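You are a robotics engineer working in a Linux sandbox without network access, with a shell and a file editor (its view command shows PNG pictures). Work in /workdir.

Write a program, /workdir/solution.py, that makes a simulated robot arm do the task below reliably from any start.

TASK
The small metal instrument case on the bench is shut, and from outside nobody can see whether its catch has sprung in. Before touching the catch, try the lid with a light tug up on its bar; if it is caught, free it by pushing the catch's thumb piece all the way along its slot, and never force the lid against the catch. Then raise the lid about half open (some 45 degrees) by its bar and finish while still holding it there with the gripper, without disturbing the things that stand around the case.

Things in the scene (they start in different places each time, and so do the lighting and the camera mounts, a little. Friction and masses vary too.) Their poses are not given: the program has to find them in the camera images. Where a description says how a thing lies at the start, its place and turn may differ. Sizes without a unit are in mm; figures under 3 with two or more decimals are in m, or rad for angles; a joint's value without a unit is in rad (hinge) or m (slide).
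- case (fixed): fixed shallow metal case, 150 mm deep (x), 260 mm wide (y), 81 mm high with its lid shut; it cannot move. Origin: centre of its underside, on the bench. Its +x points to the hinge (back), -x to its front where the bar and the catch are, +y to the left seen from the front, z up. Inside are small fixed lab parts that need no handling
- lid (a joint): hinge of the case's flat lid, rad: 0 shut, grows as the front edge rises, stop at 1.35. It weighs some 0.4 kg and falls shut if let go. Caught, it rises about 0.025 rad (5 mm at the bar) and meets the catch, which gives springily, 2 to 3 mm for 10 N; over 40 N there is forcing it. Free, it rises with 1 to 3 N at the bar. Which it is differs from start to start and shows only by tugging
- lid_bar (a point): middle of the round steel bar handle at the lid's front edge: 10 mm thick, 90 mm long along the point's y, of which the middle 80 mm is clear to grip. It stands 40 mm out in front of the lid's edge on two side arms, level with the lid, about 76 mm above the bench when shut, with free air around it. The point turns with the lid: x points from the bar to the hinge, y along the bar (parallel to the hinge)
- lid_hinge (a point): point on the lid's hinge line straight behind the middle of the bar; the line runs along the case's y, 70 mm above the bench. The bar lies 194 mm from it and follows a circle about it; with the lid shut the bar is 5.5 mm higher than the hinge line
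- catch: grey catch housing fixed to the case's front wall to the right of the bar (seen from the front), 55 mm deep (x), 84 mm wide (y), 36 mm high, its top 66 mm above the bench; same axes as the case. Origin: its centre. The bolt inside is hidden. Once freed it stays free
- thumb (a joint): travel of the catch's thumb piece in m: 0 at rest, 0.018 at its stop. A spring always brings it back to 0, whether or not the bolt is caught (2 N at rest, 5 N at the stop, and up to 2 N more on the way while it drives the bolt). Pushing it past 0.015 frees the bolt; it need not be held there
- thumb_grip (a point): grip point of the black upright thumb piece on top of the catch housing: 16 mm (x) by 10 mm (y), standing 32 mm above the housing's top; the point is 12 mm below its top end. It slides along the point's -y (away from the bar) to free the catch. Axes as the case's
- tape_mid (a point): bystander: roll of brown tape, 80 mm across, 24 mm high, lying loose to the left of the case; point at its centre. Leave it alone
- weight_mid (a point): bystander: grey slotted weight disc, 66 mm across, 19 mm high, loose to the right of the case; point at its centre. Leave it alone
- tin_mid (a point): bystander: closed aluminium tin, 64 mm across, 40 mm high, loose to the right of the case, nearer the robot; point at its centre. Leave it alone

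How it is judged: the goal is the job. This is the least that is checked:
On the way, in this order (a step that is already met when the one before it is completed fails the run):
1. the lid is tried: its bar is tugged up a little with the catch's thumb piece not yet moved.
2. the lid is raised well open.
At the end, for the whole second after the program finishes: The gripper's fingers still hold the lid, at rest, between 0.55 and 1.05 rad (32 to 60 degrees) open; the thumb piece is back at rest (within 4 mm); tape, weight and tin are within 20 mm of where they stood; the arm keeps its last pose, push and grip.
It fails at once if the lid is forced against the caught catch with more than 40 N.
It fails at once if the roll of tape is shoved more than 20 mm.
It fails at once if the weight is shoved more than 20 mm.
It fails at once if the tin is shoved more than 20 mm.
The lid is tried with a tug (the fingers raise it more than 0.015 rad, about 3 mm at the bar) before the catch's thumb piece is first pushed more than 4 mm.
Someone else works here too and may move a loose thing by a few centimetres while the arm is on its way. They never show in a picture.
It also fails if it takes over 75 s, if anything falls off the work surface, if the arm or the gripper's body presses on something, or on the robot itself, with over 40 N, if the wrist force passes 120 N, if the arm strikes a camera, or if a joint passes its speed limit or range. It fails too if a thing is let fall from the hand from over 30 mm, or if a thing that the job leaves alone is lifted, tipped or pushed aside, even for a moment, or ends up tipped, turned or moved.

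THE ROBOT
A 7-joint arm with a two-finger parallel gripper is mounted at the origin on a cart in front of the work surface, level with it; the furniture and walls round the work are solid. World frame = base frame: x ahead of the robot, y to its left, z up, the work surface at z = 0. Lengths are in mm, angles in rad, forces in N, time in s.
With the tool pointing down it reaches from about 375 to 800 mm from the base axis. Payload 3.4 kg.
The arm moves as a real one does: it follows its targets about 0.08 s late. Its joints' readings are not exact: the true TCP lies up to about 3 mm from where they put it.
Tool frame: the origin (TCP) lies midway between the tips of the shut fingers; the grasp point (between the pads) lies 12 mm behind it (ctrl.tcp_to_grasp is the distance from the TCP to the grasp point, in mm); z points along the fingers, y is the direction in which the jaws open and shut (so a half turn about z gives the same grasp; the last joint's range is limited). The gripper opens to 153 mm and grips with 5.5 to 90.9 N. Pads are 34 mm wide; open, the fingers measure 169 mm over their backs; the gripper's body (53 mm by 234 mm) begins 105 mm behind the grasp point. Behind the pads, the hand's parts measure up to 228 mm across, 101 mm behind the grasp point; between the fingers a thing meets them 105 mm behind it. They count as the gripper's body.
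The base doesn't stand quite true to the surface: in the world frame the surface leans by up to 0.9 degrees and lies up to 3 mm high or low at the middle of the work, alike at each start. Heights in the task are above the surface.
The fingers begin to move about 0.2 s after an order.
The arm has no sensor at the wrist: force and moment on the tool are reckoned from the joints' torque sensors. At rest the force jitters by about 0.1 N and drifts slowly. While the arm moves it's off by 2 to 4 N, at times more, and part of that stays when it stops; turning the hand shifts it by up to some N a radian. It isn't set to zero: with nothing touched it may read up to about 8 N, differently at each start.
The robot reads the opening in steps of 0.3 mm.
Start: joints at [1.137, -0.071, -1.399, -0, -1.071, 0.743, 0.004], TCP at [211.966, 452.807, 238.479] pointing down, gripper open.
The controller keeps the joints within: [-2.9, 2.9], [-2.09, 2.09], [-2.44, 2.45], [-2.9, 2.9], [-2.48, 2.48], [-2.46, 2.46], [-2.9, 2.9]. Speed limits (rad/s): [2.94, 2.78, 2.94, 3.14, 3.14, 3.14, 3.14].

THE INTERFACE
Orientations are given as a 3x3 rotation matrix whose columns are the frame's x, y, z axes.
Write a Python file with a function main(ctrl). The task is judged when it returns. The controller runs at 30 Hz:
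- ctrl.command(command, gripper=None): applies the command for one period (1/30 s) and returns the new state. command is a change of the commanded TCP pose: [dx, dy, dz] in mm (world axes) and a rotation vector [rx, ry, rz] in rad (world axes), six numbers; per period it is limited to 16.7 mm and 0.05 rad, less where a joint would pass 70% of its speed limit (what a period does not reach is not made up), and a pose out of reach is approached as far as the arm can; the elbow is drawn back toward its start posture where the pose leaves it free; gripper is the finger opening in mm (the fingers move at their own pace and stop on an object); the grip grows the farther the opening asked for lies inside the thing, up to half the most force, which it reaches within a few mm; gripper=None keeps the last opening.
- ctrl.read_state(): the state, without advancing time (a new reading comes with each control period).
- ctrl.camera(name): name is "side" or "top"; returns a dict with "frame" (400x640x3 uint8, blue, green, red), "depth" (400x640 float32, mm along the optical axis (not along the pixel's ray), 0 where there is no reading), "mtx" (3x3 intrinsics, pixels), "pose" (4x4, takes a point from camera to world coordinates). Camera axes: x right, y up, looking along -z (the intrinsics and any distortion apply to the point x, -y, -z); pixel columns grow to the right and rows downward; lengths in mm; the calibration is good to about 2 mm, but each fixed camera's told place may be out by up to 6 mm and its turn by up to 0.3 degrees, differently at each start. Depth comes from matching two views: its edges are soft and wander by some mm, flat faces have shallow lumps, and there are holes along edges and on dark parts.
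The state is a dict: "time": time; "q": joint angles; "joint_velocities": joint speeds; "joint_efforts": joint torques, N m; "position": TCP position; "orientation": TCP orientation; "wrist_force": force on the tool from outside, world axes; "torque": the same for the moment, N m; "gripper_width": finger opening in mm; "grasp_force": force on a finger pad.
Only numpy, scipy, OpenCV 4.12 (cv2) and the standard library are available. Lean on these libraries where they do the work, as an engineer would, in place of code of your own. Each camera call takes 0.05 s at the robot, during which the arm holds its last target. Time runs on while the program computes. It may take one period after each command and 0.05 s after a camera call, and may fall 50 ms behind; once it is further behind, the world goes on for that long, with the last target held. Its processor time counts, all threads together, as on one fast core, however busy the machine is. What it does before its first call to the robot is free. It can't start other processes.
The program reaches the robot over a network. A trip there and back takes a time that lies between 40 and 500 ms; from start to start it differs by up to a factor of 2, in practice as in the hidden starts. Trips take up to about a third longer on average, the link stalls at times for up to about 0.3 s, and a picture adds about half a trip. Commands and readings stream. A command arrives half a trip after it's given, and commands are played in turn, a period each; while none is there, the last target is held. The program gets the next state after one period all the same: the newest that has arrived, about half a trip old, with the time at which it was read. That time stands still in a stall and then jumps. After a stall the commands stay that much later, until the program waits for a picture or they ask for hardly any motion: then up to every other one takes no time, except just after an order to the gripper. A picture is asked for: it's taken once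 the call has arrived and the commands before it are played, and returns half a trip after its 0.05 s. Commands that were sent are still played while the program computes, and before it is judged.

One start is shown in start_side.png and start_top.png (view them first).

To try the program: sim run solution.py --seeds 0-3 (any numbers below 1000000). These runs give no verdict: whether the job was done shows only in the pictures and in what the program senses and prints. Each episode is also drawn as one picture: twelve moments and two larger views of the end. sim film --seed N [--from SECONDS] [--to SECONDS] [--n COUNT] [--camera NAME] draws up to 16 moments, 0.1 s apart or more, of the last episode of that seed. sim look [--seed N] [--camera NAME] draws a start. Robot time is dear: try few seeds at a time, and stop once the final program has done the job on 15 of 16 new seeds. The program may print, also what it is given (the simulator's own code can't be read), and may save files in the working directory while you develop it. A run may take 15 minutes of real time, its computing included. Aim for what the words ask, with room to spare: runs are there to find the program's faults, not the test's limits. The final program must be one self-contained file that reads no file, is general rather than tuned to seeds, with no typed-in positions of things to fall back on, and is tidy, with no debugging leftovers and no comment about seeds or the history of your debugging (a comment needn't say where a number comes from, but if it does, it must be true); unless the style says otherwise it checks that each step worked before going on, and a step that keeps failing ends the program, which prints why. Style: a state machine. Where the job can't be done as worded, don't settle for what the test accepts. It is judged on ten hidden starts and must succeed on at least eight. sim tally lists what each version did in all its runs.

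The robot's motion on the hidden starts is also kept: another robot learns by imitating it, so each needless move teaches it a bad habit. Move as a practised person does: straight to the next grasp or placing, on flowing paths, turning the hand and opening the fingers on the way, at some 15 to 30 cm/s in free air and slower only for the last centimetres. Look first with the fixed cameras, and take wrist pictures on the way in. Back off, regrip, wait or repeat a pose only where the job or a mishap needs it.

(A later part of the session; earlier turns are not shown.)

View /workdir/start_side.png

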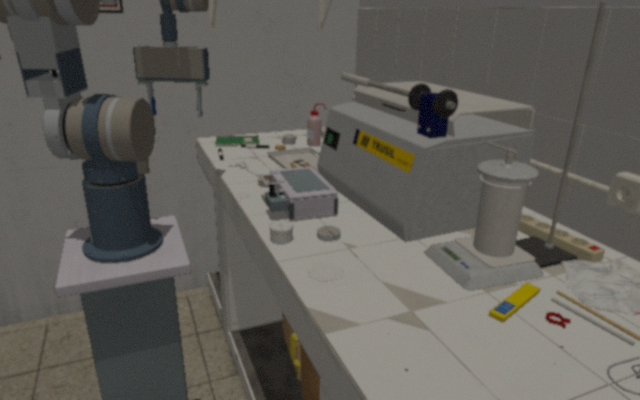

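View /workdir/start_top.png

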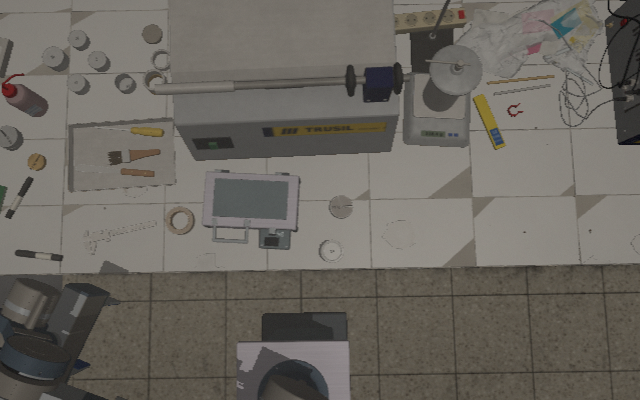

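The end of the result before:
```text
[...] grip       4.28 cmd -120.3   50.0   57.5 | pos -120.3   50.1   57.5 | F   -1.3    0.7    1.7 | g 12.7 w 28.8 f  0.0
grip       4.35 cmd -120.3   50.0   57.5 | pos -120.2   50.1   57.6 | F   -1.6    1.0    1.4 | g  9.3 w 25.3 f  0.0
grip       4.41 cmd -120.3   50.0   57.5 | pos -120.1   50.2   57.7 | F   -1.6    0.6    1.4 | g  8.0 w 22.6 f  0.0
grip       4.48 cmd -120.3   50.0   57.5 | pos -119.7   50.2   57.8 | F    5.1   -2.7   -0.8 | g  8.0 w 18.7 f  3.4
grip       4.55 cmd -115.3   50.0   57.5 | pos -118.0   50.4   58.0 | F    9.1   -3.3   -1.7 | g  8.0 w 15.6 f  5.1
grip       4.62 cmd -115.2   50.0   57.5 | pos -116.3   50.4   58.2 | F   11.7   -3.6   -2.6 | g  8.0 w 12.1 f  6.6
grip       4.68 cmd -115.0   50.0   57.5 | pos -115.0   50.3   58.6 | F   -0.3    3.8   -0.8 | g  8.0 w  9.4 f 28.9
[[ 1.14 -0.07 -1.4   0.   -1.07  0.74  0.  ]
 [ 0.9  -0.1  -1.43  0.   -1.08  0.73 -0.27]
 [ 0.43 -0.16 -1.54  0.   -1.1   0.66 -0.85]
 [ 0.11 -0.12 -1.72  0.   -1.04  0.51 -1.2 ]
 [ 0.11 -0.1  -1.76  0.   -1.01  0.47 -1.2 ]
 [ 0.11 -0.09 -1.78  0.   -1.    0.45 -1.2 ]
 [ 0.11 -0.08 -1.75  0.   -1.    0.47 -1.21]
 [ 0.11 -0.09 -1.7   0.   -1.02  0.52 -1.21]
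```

```bash
cd /workdir; cat > cs.py <<'E'
import pickle,glob,numpy as np,solution as S
for f in sorted(glob.glob('data/r*.pkl')):
    d=pickle.load(open(f,'rb'));T,V=map(S.View,d['pics'][:2]);c=S.find_lid(T);p=S.fit_panel(T,*c);A=S.turn_z(p[1])[:2,:2]
    x=np.linspace(-40,40,20);o=[]
    for v in(T,V):
        o+=[round(float(v.brightness(np.c_[x,0*x+y]@A.T+p[0],81).mean())) for y in(90,116,-90,-116)]
    ok=0;rng=np.random.default_rng(0)
    for k in range(10):
        q=S.fit_panel(T,p[0]+rng.uniform(-9,9,2),p[1]+rng.uniform(-.09,.09));ok+=q is not None and np.linalg.norm(q[0]-p[0])<1
    print(f,o,ok,S.fit_panel(V,*p) is not None)
E
python3 cs.py; for i in $(seq 200 223); do sim look --seed $i --camera top; done > looks.txt; head -2 looks.txt; python3 -c "
import cv2,numpy as np,re
fs=re.findall(r'/\S+png',open('looks.txt').read());I=[cv2.resize(cv2.imread(f),(640,400))[120:290,140:460] for f in fs]
cv2.imwrite('t.png',np.vstack([np.hstack(I[i:i+4]) for i in range(0,len(I)-3,4)]))"
```

View /workdir/t.png

```text
data/r314159.pkl [110, 152, 107, 152, 138, 151, 150, 163] 10 True
data/r319322.pkl [101, 147, 101, 147, 132, 157, 137, 174] 10 True
data/r320580.pkl [104, 149, 102, 149, 122, 173, 114, 173] 10 True
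data/r321727.pkl [96, 144, 98, 144, 124, 171, 123, 177] 10 True
data/r325743.pkl [107, 151, 107, 152, 132, 163, 130, 175] 10 True
data/r329509.pkl [101, 128, 103, 128, 110, 133, 120, 155] 10 True
data/r331394.pkl [93, 134, 97, 132, 123, 157, 127, 164] 10 True
data/r331421.pkl [107, 148, 105, 148, 141, 188, 138, 186] 10 True
data/r345056.pkl [83, 118, 83, 123, 108, 138, 104, 136] 10 True
data/r345290.pkl [97, 150, 95, 145, 118, 146, 122, 163] 10 True
data/r346369.pkl [88, 130, 90, 131, 139, 157, 152, 175] 10 True
data/r346633.pkl [96, 138, 98, 143, 115, 144, 113, 150] 10 True
data/r347238.pkl [111, 146, 115, 146, 121, 148, 117, 153] 10 True
data/r351607.pkl [103, 147, 100, 140, 126, 158, 122, 156] 10 True
picture: /workdir/pics/look_1.png
picture: /workdir/pics/look_2.png
```

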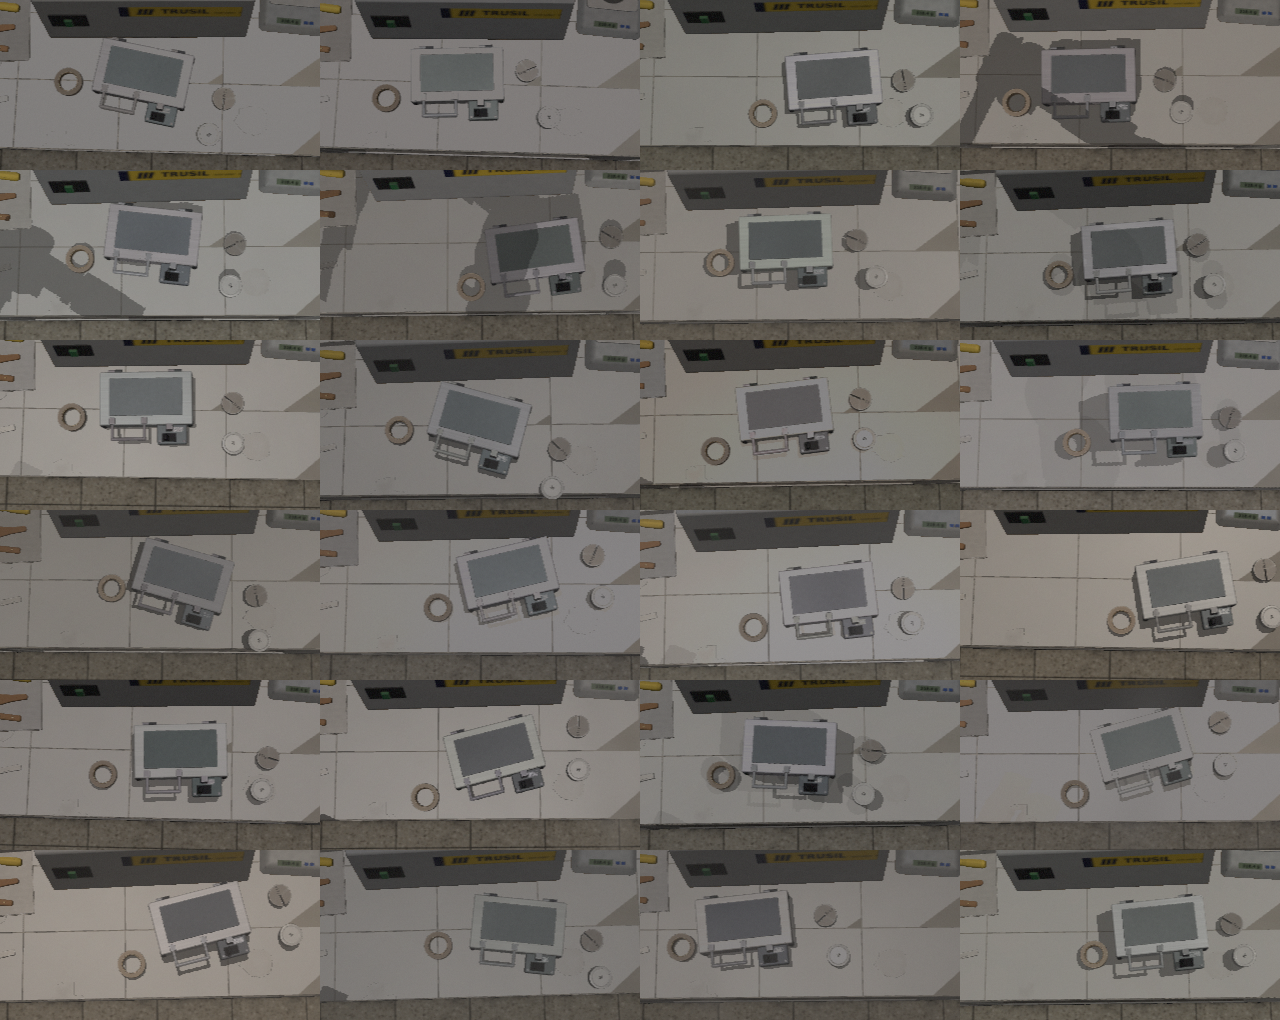

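```bash
cd /workdir; sim run solution.py --seeds 200-215 > final.txt; awk '/^seed .*:/{printf "\n%s ",$0} /peaks/{sub(/.*: \{/,"{");printf "%s ",$0} / s  /{printf "%s ",$3} /held|Stop|resists/{printf "%s",$0}' final.txt; echo; tail -18 final.txt; sed -n '/the job$/,$p' solution.py; awk 'length>100' solution.py
```

```text

seed 200: ran (13.97 s) {'wrist_N': 31.12, 'joint_speed': 0.24} look reach lower grip tug let_go to_catch push come_back lower grip tug raise_lid hold     The lid is held 43 degrees open.
seed 201: ran (15.48 s) {'wrist_N': 31.1, 'joint_speed': 0.3} look reach lower grip tug let_go to_catch push come_back lower grip tug raise_lid hold     The lid is held 45 degrees open.
seed 202: ran (15.25 s) {'wrist_N': 35.32, 'joint_speed': 0.3} look reach lower grip tug let_go to_catch push come_back lower grip tug raise_lid hold     The lid is held 45 degrees open.
seed 203: ran (9.44 s) {'wrist_N': 7.53, 'joint_speed': 0.29} look reach lower grip tug raise_lid hold     The lid is held 45 degrees open.
seed 204: ran (14.97 s) {'wrist_N': 32.3, 'joint_speed': 0.26} look reach lower grip tug let_go to_catch push come_back lower grip tug raise_lid hold     The lid is held 44 degrees open.
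seed 205: ran (15.56 s) {'wrist_N': 34.29, 'joint_speed': 0.3} look reach lower grip tug let_go to_catch push come_back lower grip tug raise_lid hold     The lid is held 46 degrees open.
seed 206: ran (8.51 s) {'wrist_N': 8.48, 'joint_speed': 0.29} look reach lower grip tug raise_lid hold     The lid is held 45 degrees open.
seed 207: ran (14.57 s) {'wrist_N': 31.79, 'joint_speed': 0.3} look reach lower grip tug let_go to_catch push come_back lower grip tug raise_lid hold     The lid is held 46 degrees open.
seed 208: ran (8.62 s) {'wrist_N': 7.46, 'joint_speed': 0.29} look reach lower grip tug raise_lid hold     The lid is held 45 degrees open.
seed 209: ran (8.87 s) {'wrist_N': 16.2, 'joint_speed': 0.22} look reach lower grip tug raise_lid hold     The lid is held 44 degrees open.
seed 210: ran (9.17 s) {'wrist_N': 7.99, 'joint_speed': 0.31} look reach lower grip tug raise_lid hold     The lid is held 45 degrees open.
seed 211: ran (9.61 s) {'wrist_N': 13.19, 'joint_speed': 0.29} look reach lower grip tug raise_lid hold     The lid is held 45 degrees open.
seed 212: ran (9.07 s) {'wrist_N': 11.82, 'joint_speed': 0.22} look reach lower grip tug raise_lid hold     The lid is held 45 degrees open.
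seed 213: ran (15.02 s) {'wrist_N': 34.24, 'joint_speed': 0.33} look reach lower grip tug let_go to_catch push come_back lower grip tug raise_lid hold     The lid is held 46 degrees open.
seed 214: ran (15.52 s) {'wrist_N': 34.14, 'joint_speed': 0.3} look reach lower grip tug let_go to_catch push come_back lower grip tug raise_lid hold     The lid is held 45 degrees open.
seed 215: ran (9.5 s) {'wrist_N': 8.94, 'joint_speed': 0.31} look reach lower grip tug raise_lid hold     The lid is held 45 degrees open.
seed 200 drawn, picture: /workdir/pics/film_44_200.png 
seed 201 drawn, picture: /workdir/pics/film_44_201.png 
seed 202 drawn, picture: /workdir/pics/film_44_202.png 
seed 203 drawn, picture: /workdir/pics/film_44_203.png 
seed 204 drawn, picture: /workdir/pics/film_44_204.png 
seed 205 drawn, picture: /workdir/pics/film_44_205.png 
seed 206 drawn, picture: /workdir/pics/film_44_206.png 
seed 207 drawn, picture: /workdir/pics/film_44_207.png 
seed 208 drawn, picture: /workdir/pics/film_44_208.png 
seed 209 drawn, picture: /workdir/pics/film_44_209.png 
seed 210 drawn, picture: /workdir/pics/film_44_210.png 
seed 211 drawn, picture: /workdir/pics/film_44_211.png 
seed 212 drawn, picture: /workdir/pics/film_44_212.png 
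seed 213 drawn, picture: /workdir/pics/film_44_213.png 
seed 214 drawn, picture: /workdir/pics/film_44_214.png 
seed 215 drawn, picture: /workdir/pics/film_44_215.png 
    The lid is held 45 degrees open.
seed 200 drawn, picture: /workdir/pics/film_44_200.png
seed 201 drawn, picture: /workdir/pics/film_44_201.png
seed 202 drawn, picture: /workdir/pics/film_44_202.png
seed 203 drawn, picture: /workdir/pics/film_44_203.png
seed 204 drawn, picture: /workdir/pics/film_44_204.png
seed 205 drawn, picture: /workdir/pics/film_44_205.png
seed 206 drawn, picture: /workdir/pics/film_44_206.png
seed 207 drawn, picture: /workdir/pics/film_44_207.png
seed 208 drawn, picture: /workdir/pics/film_44_208.png
seed 209 drawn, picture: /workdir/pics/film_44_209.png
seed 210 drawn, picture: /workdir/pics/film_44_210.png
seed 211 drawn, picture: /workdir/pics/film_44_211.png
seed 212 drawn, picture: /workdir/pics/film_44_212.png
seed 213 drawn, picture: /workdir/pics/film_44_213.png
seed 214 drawn, picture: /workdir/pics/film_44_214.png
seed 215 drawn, picture: /workdir/pics/film_44_215.png
16 run
# ---------------------------------------------------------------------------- the job

class Job:
    """The state machine: each state is a method that returns the next state."""

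    def __init__(self, ctrl):
        self.ctrl = ctrl
        self.arm = Arm(ctrl)
        self.origin = self.axes = None     # pose of the case
        self.bar_felt = False              # whether a grip has confirmed that pose
        self.unloaded = self.arm.force     # force reading with nothing touched
        self.troubles = Counter()

    def run(self):
        state = self.look
        while state is not None:
            print(f"{self.arm.state['time']:5.2f} s  {state.__name__}")
            state = state()

    # ---- helpers

    def note(self, trouble):
        """Count a failed step and return the count; give up once it keeps failing."""
        self.troubles[trouble] += 1
        if self.troubles[trouble] >= MAX_TRIES:
            raise Failure(f"{trouble} ({MAX_TRIES} tries)")
        return self.troubles[trouble]

    def world(self, point):
        return self.origin + self.axes @ point

    def load(self):
        """Outside force on the hand, in the case's axes."""
        return (self.arm.force - self.unloaded) @ self.axes

    def load_exceeds(self, limit):
        return np.linalg.norm(self.load()) > limit

    def grasp_at(self, lid_angle=0.0):
        """Where the TCP is when it holds the bar with the lid open by the given angle."""
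        a = BAR_ELEVATION + lid_angle
        swing = LID_RADIUS * np.array([np.cos(BAR_ELEVATION) - np.cos(a), 0,
                                       np.sin(a) - np.sin(BAR_ELEVATION)])
        return self.world(BAR + swing - BAR_DEPTH * Z)

    def hinge(self):
        """Centre of the circle that the TCP follows while it holds the bar."""
        inward = np.array([np.cos(BAR_ELEVATION), 0, -np.sin(BAR_ELEVATION)])
        return self.grasp_at() + LID_RADIUS * self.axes @ inward

    def lid_angle(self):
        """How far the lid is open, reckoned from the hand that holds its bar."""
        back, _, up = (self.arm.position - self.hinge()) @ self.axes
        return np.arctan2(up, -back) - BAR_ELEVATION

    def holds_bar(self):
        return abs(self.arm.width - BAR_THICKNESS) < 2.5 and self.arm.pad_force > 10

    def release(self, width):
        self.arm.step(gripper=width)
        if not self.arm.wait_for(lambda: self.arm.width > BAR_THICKNESS + 3, 2.0):
            raise Failure("the fingers do not open")

    # ---- states

    def look(self):
        pictures = [self.ctrl.camera(name) for name in ("top", "side")]
        try:
            self.origin, self.axes = locate_case(*map(View, pictures))
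        except Failure as trouble:
            self.note(str(trouble))
            return self.look
        return self.reach

    def reach(self):
        """Swing round to above the bar, turning the hand and narrowing the jaws on the way."""
        arm = self.arm
        start, above = arm.target, self.grasp_at() + HOVER * Z
        bulge = (start + above) / 2        # keeps the swing outside the arm's inner reach
        bulge[:2] *= 1.1 * np.hypot(*start[:2]) / np.hypot(*bulge[:2])
        bulge[2] = start[2]
        points = schedule(bezier(start, bulge, above + 110 * Z, above + 50 * Z, above),
                          FREE_SPEED, end_speed=WARY_SPEED)

        jaws = self.axes[:, 0] * np.copysign(1, self.axes[:, 0] @ arm.attitude.apply(Y))
        aligned = Rotation.from_matrix(np.column_stack([np.cross(jaws, -Z), jaws, -Z]))
        first = arm.attitude
        turn = (aligned * first.inv()).as_rotvec()
        for i, point in enumerate(points, 1):
            share = (1 - np.cos(np.pi * min(i / (0.85 * len(points)), 1))) / 2
            arm.step(point, Rotation.from_rotvec(share * turn) * first, OPEN_WIDTH)
            if self.load_exceeds(CRASH_FORCE):
                raise Failure("the hand met something on its way to the case")
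        return self.lower

    def lower(self):
        """Bring the fingers down on either side of the bar, warily until it has been felt."""
        arm = self.arm
        self.unloaded = arm.force
        grasp, bar_z = self.grasp_at(), self.world(BAR)[2]
        for _ in range(round(4.0 / DT)):
            wary = not self.bar_felt and arm.position[2] > bar_z
            may_touch = wary and arm.target[2] < bar_z + BAR_THICKNESS / 2
            arm.creep(grasp, WARY_SPEED if wary else LOWER_SPEED, lead=7.0 if may_touch else 25.0)
            if self.load_exceeds(BUMP_FORCE):
                break
            if np.allclose(arm.target, grasp):
                return self.grip
        return self.regrip

    def grip(self):
        """Close on the bar and centre on it: it lies against whichever pad is being pushed."""
        arm = self.arm
        back = self.axes[:, 0]
        closing_speed = 110.0 if self.bar_felt else 50.0
        opening, touched = OPEN_WIDTH, False
        for _ in range(round(3.0 / DT)):
            opening = max(opening - closing_speed * DT, GRIP_WIDTH)
            arm.step(arm.target + np.clip(self.grasp_at() - arm.target, -2.5, 2.5), gripper=opening)
            touched = touched or arm.pad_force > PAD_TOUCH
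            if not touched:
                self.unloaded = arm.force
            if self.holds_bar() or (arm.pad_force > PAD_TOUCH and abs(self.load()[0]) > 2):
                slack = np.copysign(max(arm.width - BAR_THICKNESS, 0) / 2, self.load()[0])
                self.origin = self.origin + ((arm.position - self.grasp_at()) @ back + slack) * back
            if self.holds_bar() and np.linalg.norm(arm.target - self.grasp_at()) < 1.5:
                self.bar_felt = True
                return self.tug
            if arm.width < GRIP_WIDTH + 0.5 and arm.pad_force < PAD_TOUCH:
                break
        return self.regrip

    def regrip(self):
        """Let go and come back above the bar; if it was never felt, try to either side."""
        arm = self.arm
        tries = self.note("the bar could not be gripped")
        if not self.bar_felt:
            self.origin = self.origin + (10 if tries == 1 else -20) * self.axes[:, 0]
        if arm.width < BAR_THICKNESS + 3:
            self.release(OPEN_WIDTH)
        start, above = arm.target, self.grasp_at() + HOVER * Z
        for point in schedule(bezier(start, start + 70 * Z, above + 35 * Z, above),
                              NEAR_SPEED / 2, end_speed=WARY_SPEED):
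            arm.step(point, gripper=OPEN_WIDTH)
        return self.lower

    def tug(self):
        """Lift the bar a little. A caught lid pulls back harder once its play is used up."""
        arm = self.arm
        shut = arm.position[2]
        goal = self.grasp_at((FREE_RISE + 8) / LID_RADIUS)
        weight = 0.0
        for _ in range(round(5.0 / DT)):
            arm.creep(goal, TUG_SPEED, lead=4.0)
            rise, pull = arm.position[2] - shut, -self.load()[2]
            if not self.holds_bar():
                return self.regrip
            if rise < LID_PLAY:
                weight = pull
                if pull > TUG_LIMIT:
                    raise Failure("the lid has no play, so it cannot be tried")
            elif pull > min(weight + CAUGHT_FORCE, TUG_LIMIT):
                return self.let_go
            elif rise > FREE_RISE:
                return self.raise_lid
        raise Failure("the hand does not rise with the bar")

    def let_go(self):
        """Set the lid down, which unloads the bolt, and open the fingers."""
        for point in schedule(line(self.arm.target, self.grasp_at()), LOWER_SPEED):
            self.arm.step(point)
        self.release(26.0)
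        self.note("the lid stays caught")
        return self.to_catch

    def to_catch(self):
        """Hop over the bar's side arm to the thumb piece, shutting the fingers on the way."""
        arm = self.arm
        left = self.axes[:, 1]
        start, ready = arm.target, self.world(THUMB_TOUCH + 13 * Y)
        risen = start + 15 * Z
        path = join(line(start, risen),
                    bezier(risen, risen + 45 * Z, ready + 28 * left + 22 * Z, ready + 15 * left, ready))
        above_bar = False
        for point in schedule(path, NEAR_SPEED, end_speed=PUSH_SPEED):
            above_bar = above_bar or point[2] > start[2] + BAR_DEPTH + BAR_THICKNESS
            arm.step(point, gripper=0.0 if above_bar else None)
            if self.load_exceeds(CRASH_FORCE):
                raise Failure("the fingers met something on their way to the catch")
        return self.push

    def push(self):
        """Slide the thumb piece to its stop. The bolt resists as hard as the stop does, so
        the two are told apart by the travel since the first touch."""
        arm = self.arm
        right = -self.axes[:, 1]
        goal = self.world(THUMB_TOUCH) + (THUMB_TRAVEL + 25) * right
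        rest, touched = arm.position, False
        for _ in range(round(6.0 / DT)):
            near_stop = touched and (arm.target - rest) @ right > THUMB_TRAVEL + 3
            arm.creep(goal, PUSH_SPEED / 4 if near_stop else PUSH_SPEED, lead=18.0)
            touched = touched or arm.pad_force > PAD_TOUCH or self.load()[1] > STOP_FORCE
            if not touched:
                rest = arm.position
            travel, force = (arm.position - rest) @ right, self.load()[1]
            if travel > THUMB_TRAVEL - 0.5 and force > STOP_FORCE:
                return self.come_back
            if force > PUSH_LIMIT or np.allclose(arm.target, goal):
                break
        self.note("the thumb piece could not be pushed to its stop")
        return self.come_back

    def come_back(self):
        """Let the thumb piece return and hop back above the bar, opening the fingers."""
        arm = self.arm
        left = self.axes[:, 1]
        start, above = arm.target, self.grasp_at() + HOVER * Z
        eased = start + (THUMB_TRAVEL + 5) * left
        path = join(line(start, eased),
                    bezier(eased, eased + 25 * left, above - 30 * left + 25 * Z, above + 25 * Z, above))
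        for point in schedule(path, NEAR_SPEED, end_speed=LOWER_SPEED):
            arm.step(point, gripper=OPEN_WIDTH if (point - eased) @ left > 0 else None)
        return self.lower

    def raise_lid(self):
        """Follow the bar's circle, giving way along the lid so that the hinge is not strained."""
        arm = self.arm
        begin = (arm.target - self.grasp_at())[2] / LID_RADIUS
        arc = np.array([self.grasp_at(a) for a in np.linspace(begin, LID_GOAL, 80)])
        give, last_time = 0.0, arm.state["time"]
        for point in schedule(arc, NEAR_SPEED, start_speed=TUG_SPEED, accel=ACCELERATION / 2):
            inward = (self.hinge() - point) / LID_RADIUS
            if arm.state["time"] > last_time:
                give += YIELD_RATE * DT * (arm.force - self.unloaded) @ inward
                last_time = arm.state["time"]
            arm.step(point + give * inward)
            if not self.holds_bar():
                return self.regrip
            if self.load_exceeds(RAISE_LIMIT):
                print("The lid resists, so it is raised no farther.")
                break
        return self.hold

    def hold(self):
        """Check that the arm has come to rest with the lid half open and the bar in hand."""
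        arm = self.arm

        def at_rest():
            return (abs(self.lid_angle() - LID_GOAL) < LID_TOLERANCE
                    and np.abs(arm.state["joint_velocities"]).max() < 0.015)

        if not arm.wait_for(at_rest, 3.0):
            raise Failure("the arm does not come to rest with the lid half open")
        if not self.holds_bar():
            return self.regrip
        print(f"The lid is held {np.degrees(self.lid_angle()):.0f} degrees open.")
        return None


def main(ctrl):
    try:
        Job(ctrl).run()
    except Failure as trouble:
        print(f"Stopped: {trouble}.")
                    bezier(risen, risen + 45 * Z, ready + 28 * left + 22 * Z, ready + 15 * left, ready))
                    bezier(eased, eased + 25 * left, above - 30 * left + 25 * Z, above + 25 * Z, above))
```

```bash
cd /workdir; python3 -c "
import cv2,numpy as np
I=[]
for s in range(200,216):
    a=cv2.imread('pics/film_44_%d.png'%s)
    I.append(np.hstack([cv2.resize(a[55:150,85:215],(260,240),interpolation=2),cv2.resize(a[675+110:675+300,770:1030],(260,240),interpolation=2)]))
cv2.imwrite('t.png',np.vstack([np.hstack(I[i:i+4]) for i in range(0,16,4)]))"; sim tally
```

View /workdir/t.png

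View /workdir/pics/film_44_205.png

```text
versions 1-1: 4 runs
version 2, dev.py: 2 runs, on seeds 0-1; peak wrist force 26 N, highest fall 0 mm, largest shift of a thing to be left alone 0 mm
version 3, dev.py: 2 runs, on seeds 0-1; peak wrist force 40 N, highest fall 0 mm, largest shift of a thing to be left alone 0 mm
version 4, dev.py: 4 runs, on seeds 0-3; peak wrist force 31 N, highest fall 0 mm, largest shift of a thing to be left alone 0 mm
version 5, dev.py: 6 runs, on seeds 4-9; peak wrist force 36 N, highest fall 0 mm, largest shift of a thing to be left alone 0 mm
version 6, dev.py: 1 runs, on seeds 9; peak wrist force 121 N, highest fall 0 mm, largest shift of a thing to be left alone 0 mm
version 7, dev.py: 1 runs, on seeds 7; peak wrist force 122 N, highest fall 0 mm, largest shift of a thing to be left alone 0 mm
version 8, dev.py: 1 runs, on seeds 8; peak wrist force 33 N, highest fall 0 mm, largest shift of a thing to be left alone 0 mm
version 9, dev.py: 1 runs, on seeds 9; peak wrist force 52 N, highest fall 0 mm, largest shift of a thing to be left alone 0 mm
version 10, dev.py: 1 runs, on seeds 7; peak wrist force 78 N, highest fall 0 mm, largest shift of a thing to be left alone 0 mm
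version 11, dev.py: 1 runs, on seeds 7; peak wrist force 47 N, highest fall 0 mm, largest shift of a thing to be left alone 0 mm
version 12, dev.py: 4 runs, on seeds 100-103; peak wrist force 36 N, highest fall 0 mm, largest shift of a thing to be left alone 0 mm
version 13, solution.py as it stands: 16 runs, on seeds 200-215; peak wrist force 35 N, highest fall 0 mm, largest shift of a thing to be left alone 0 mm
```

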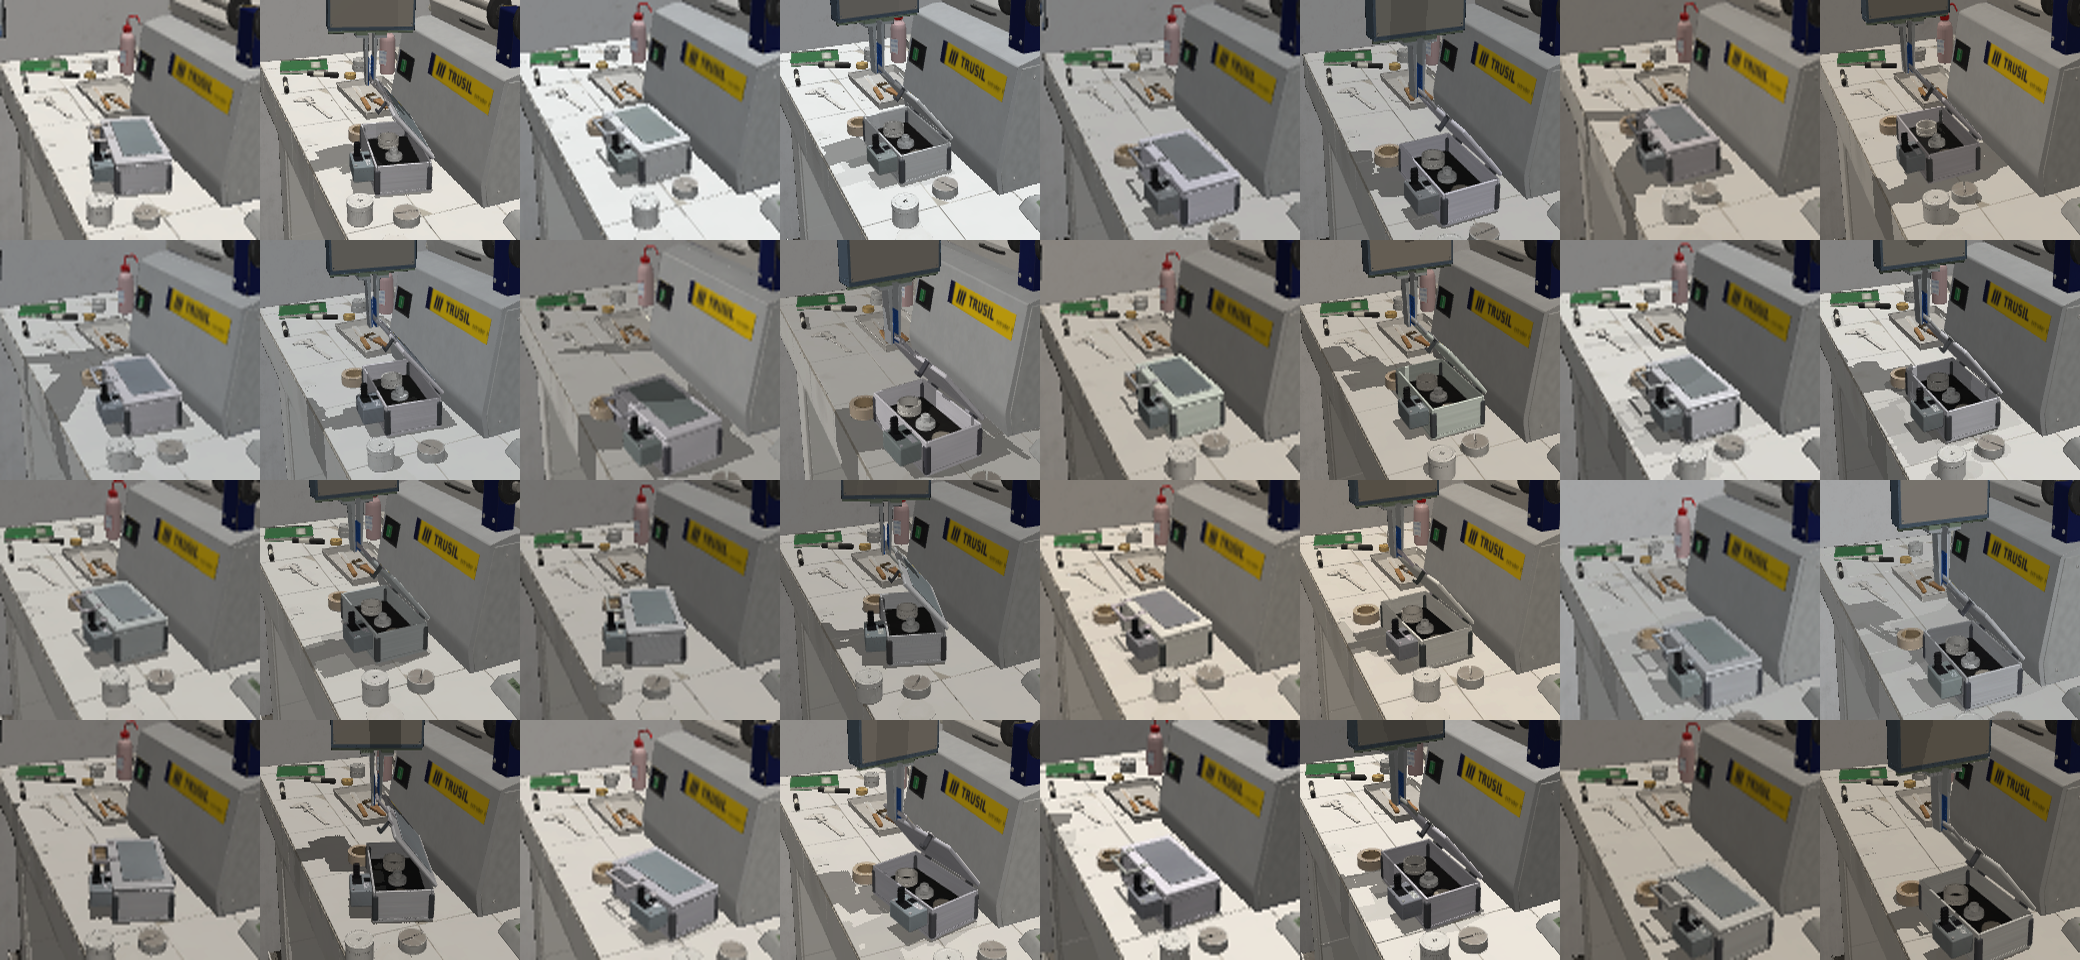

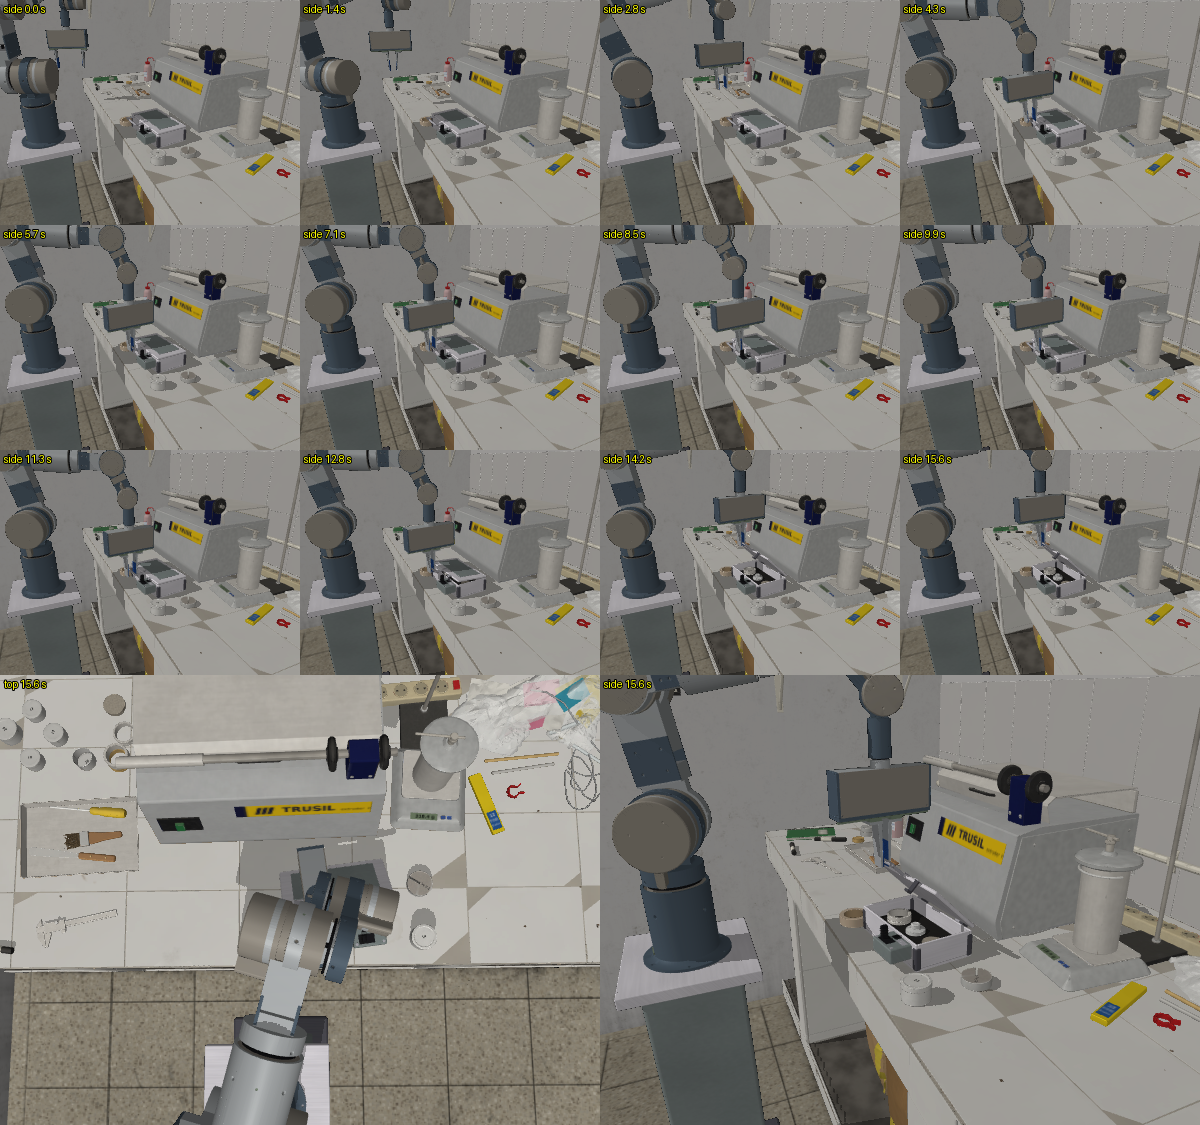

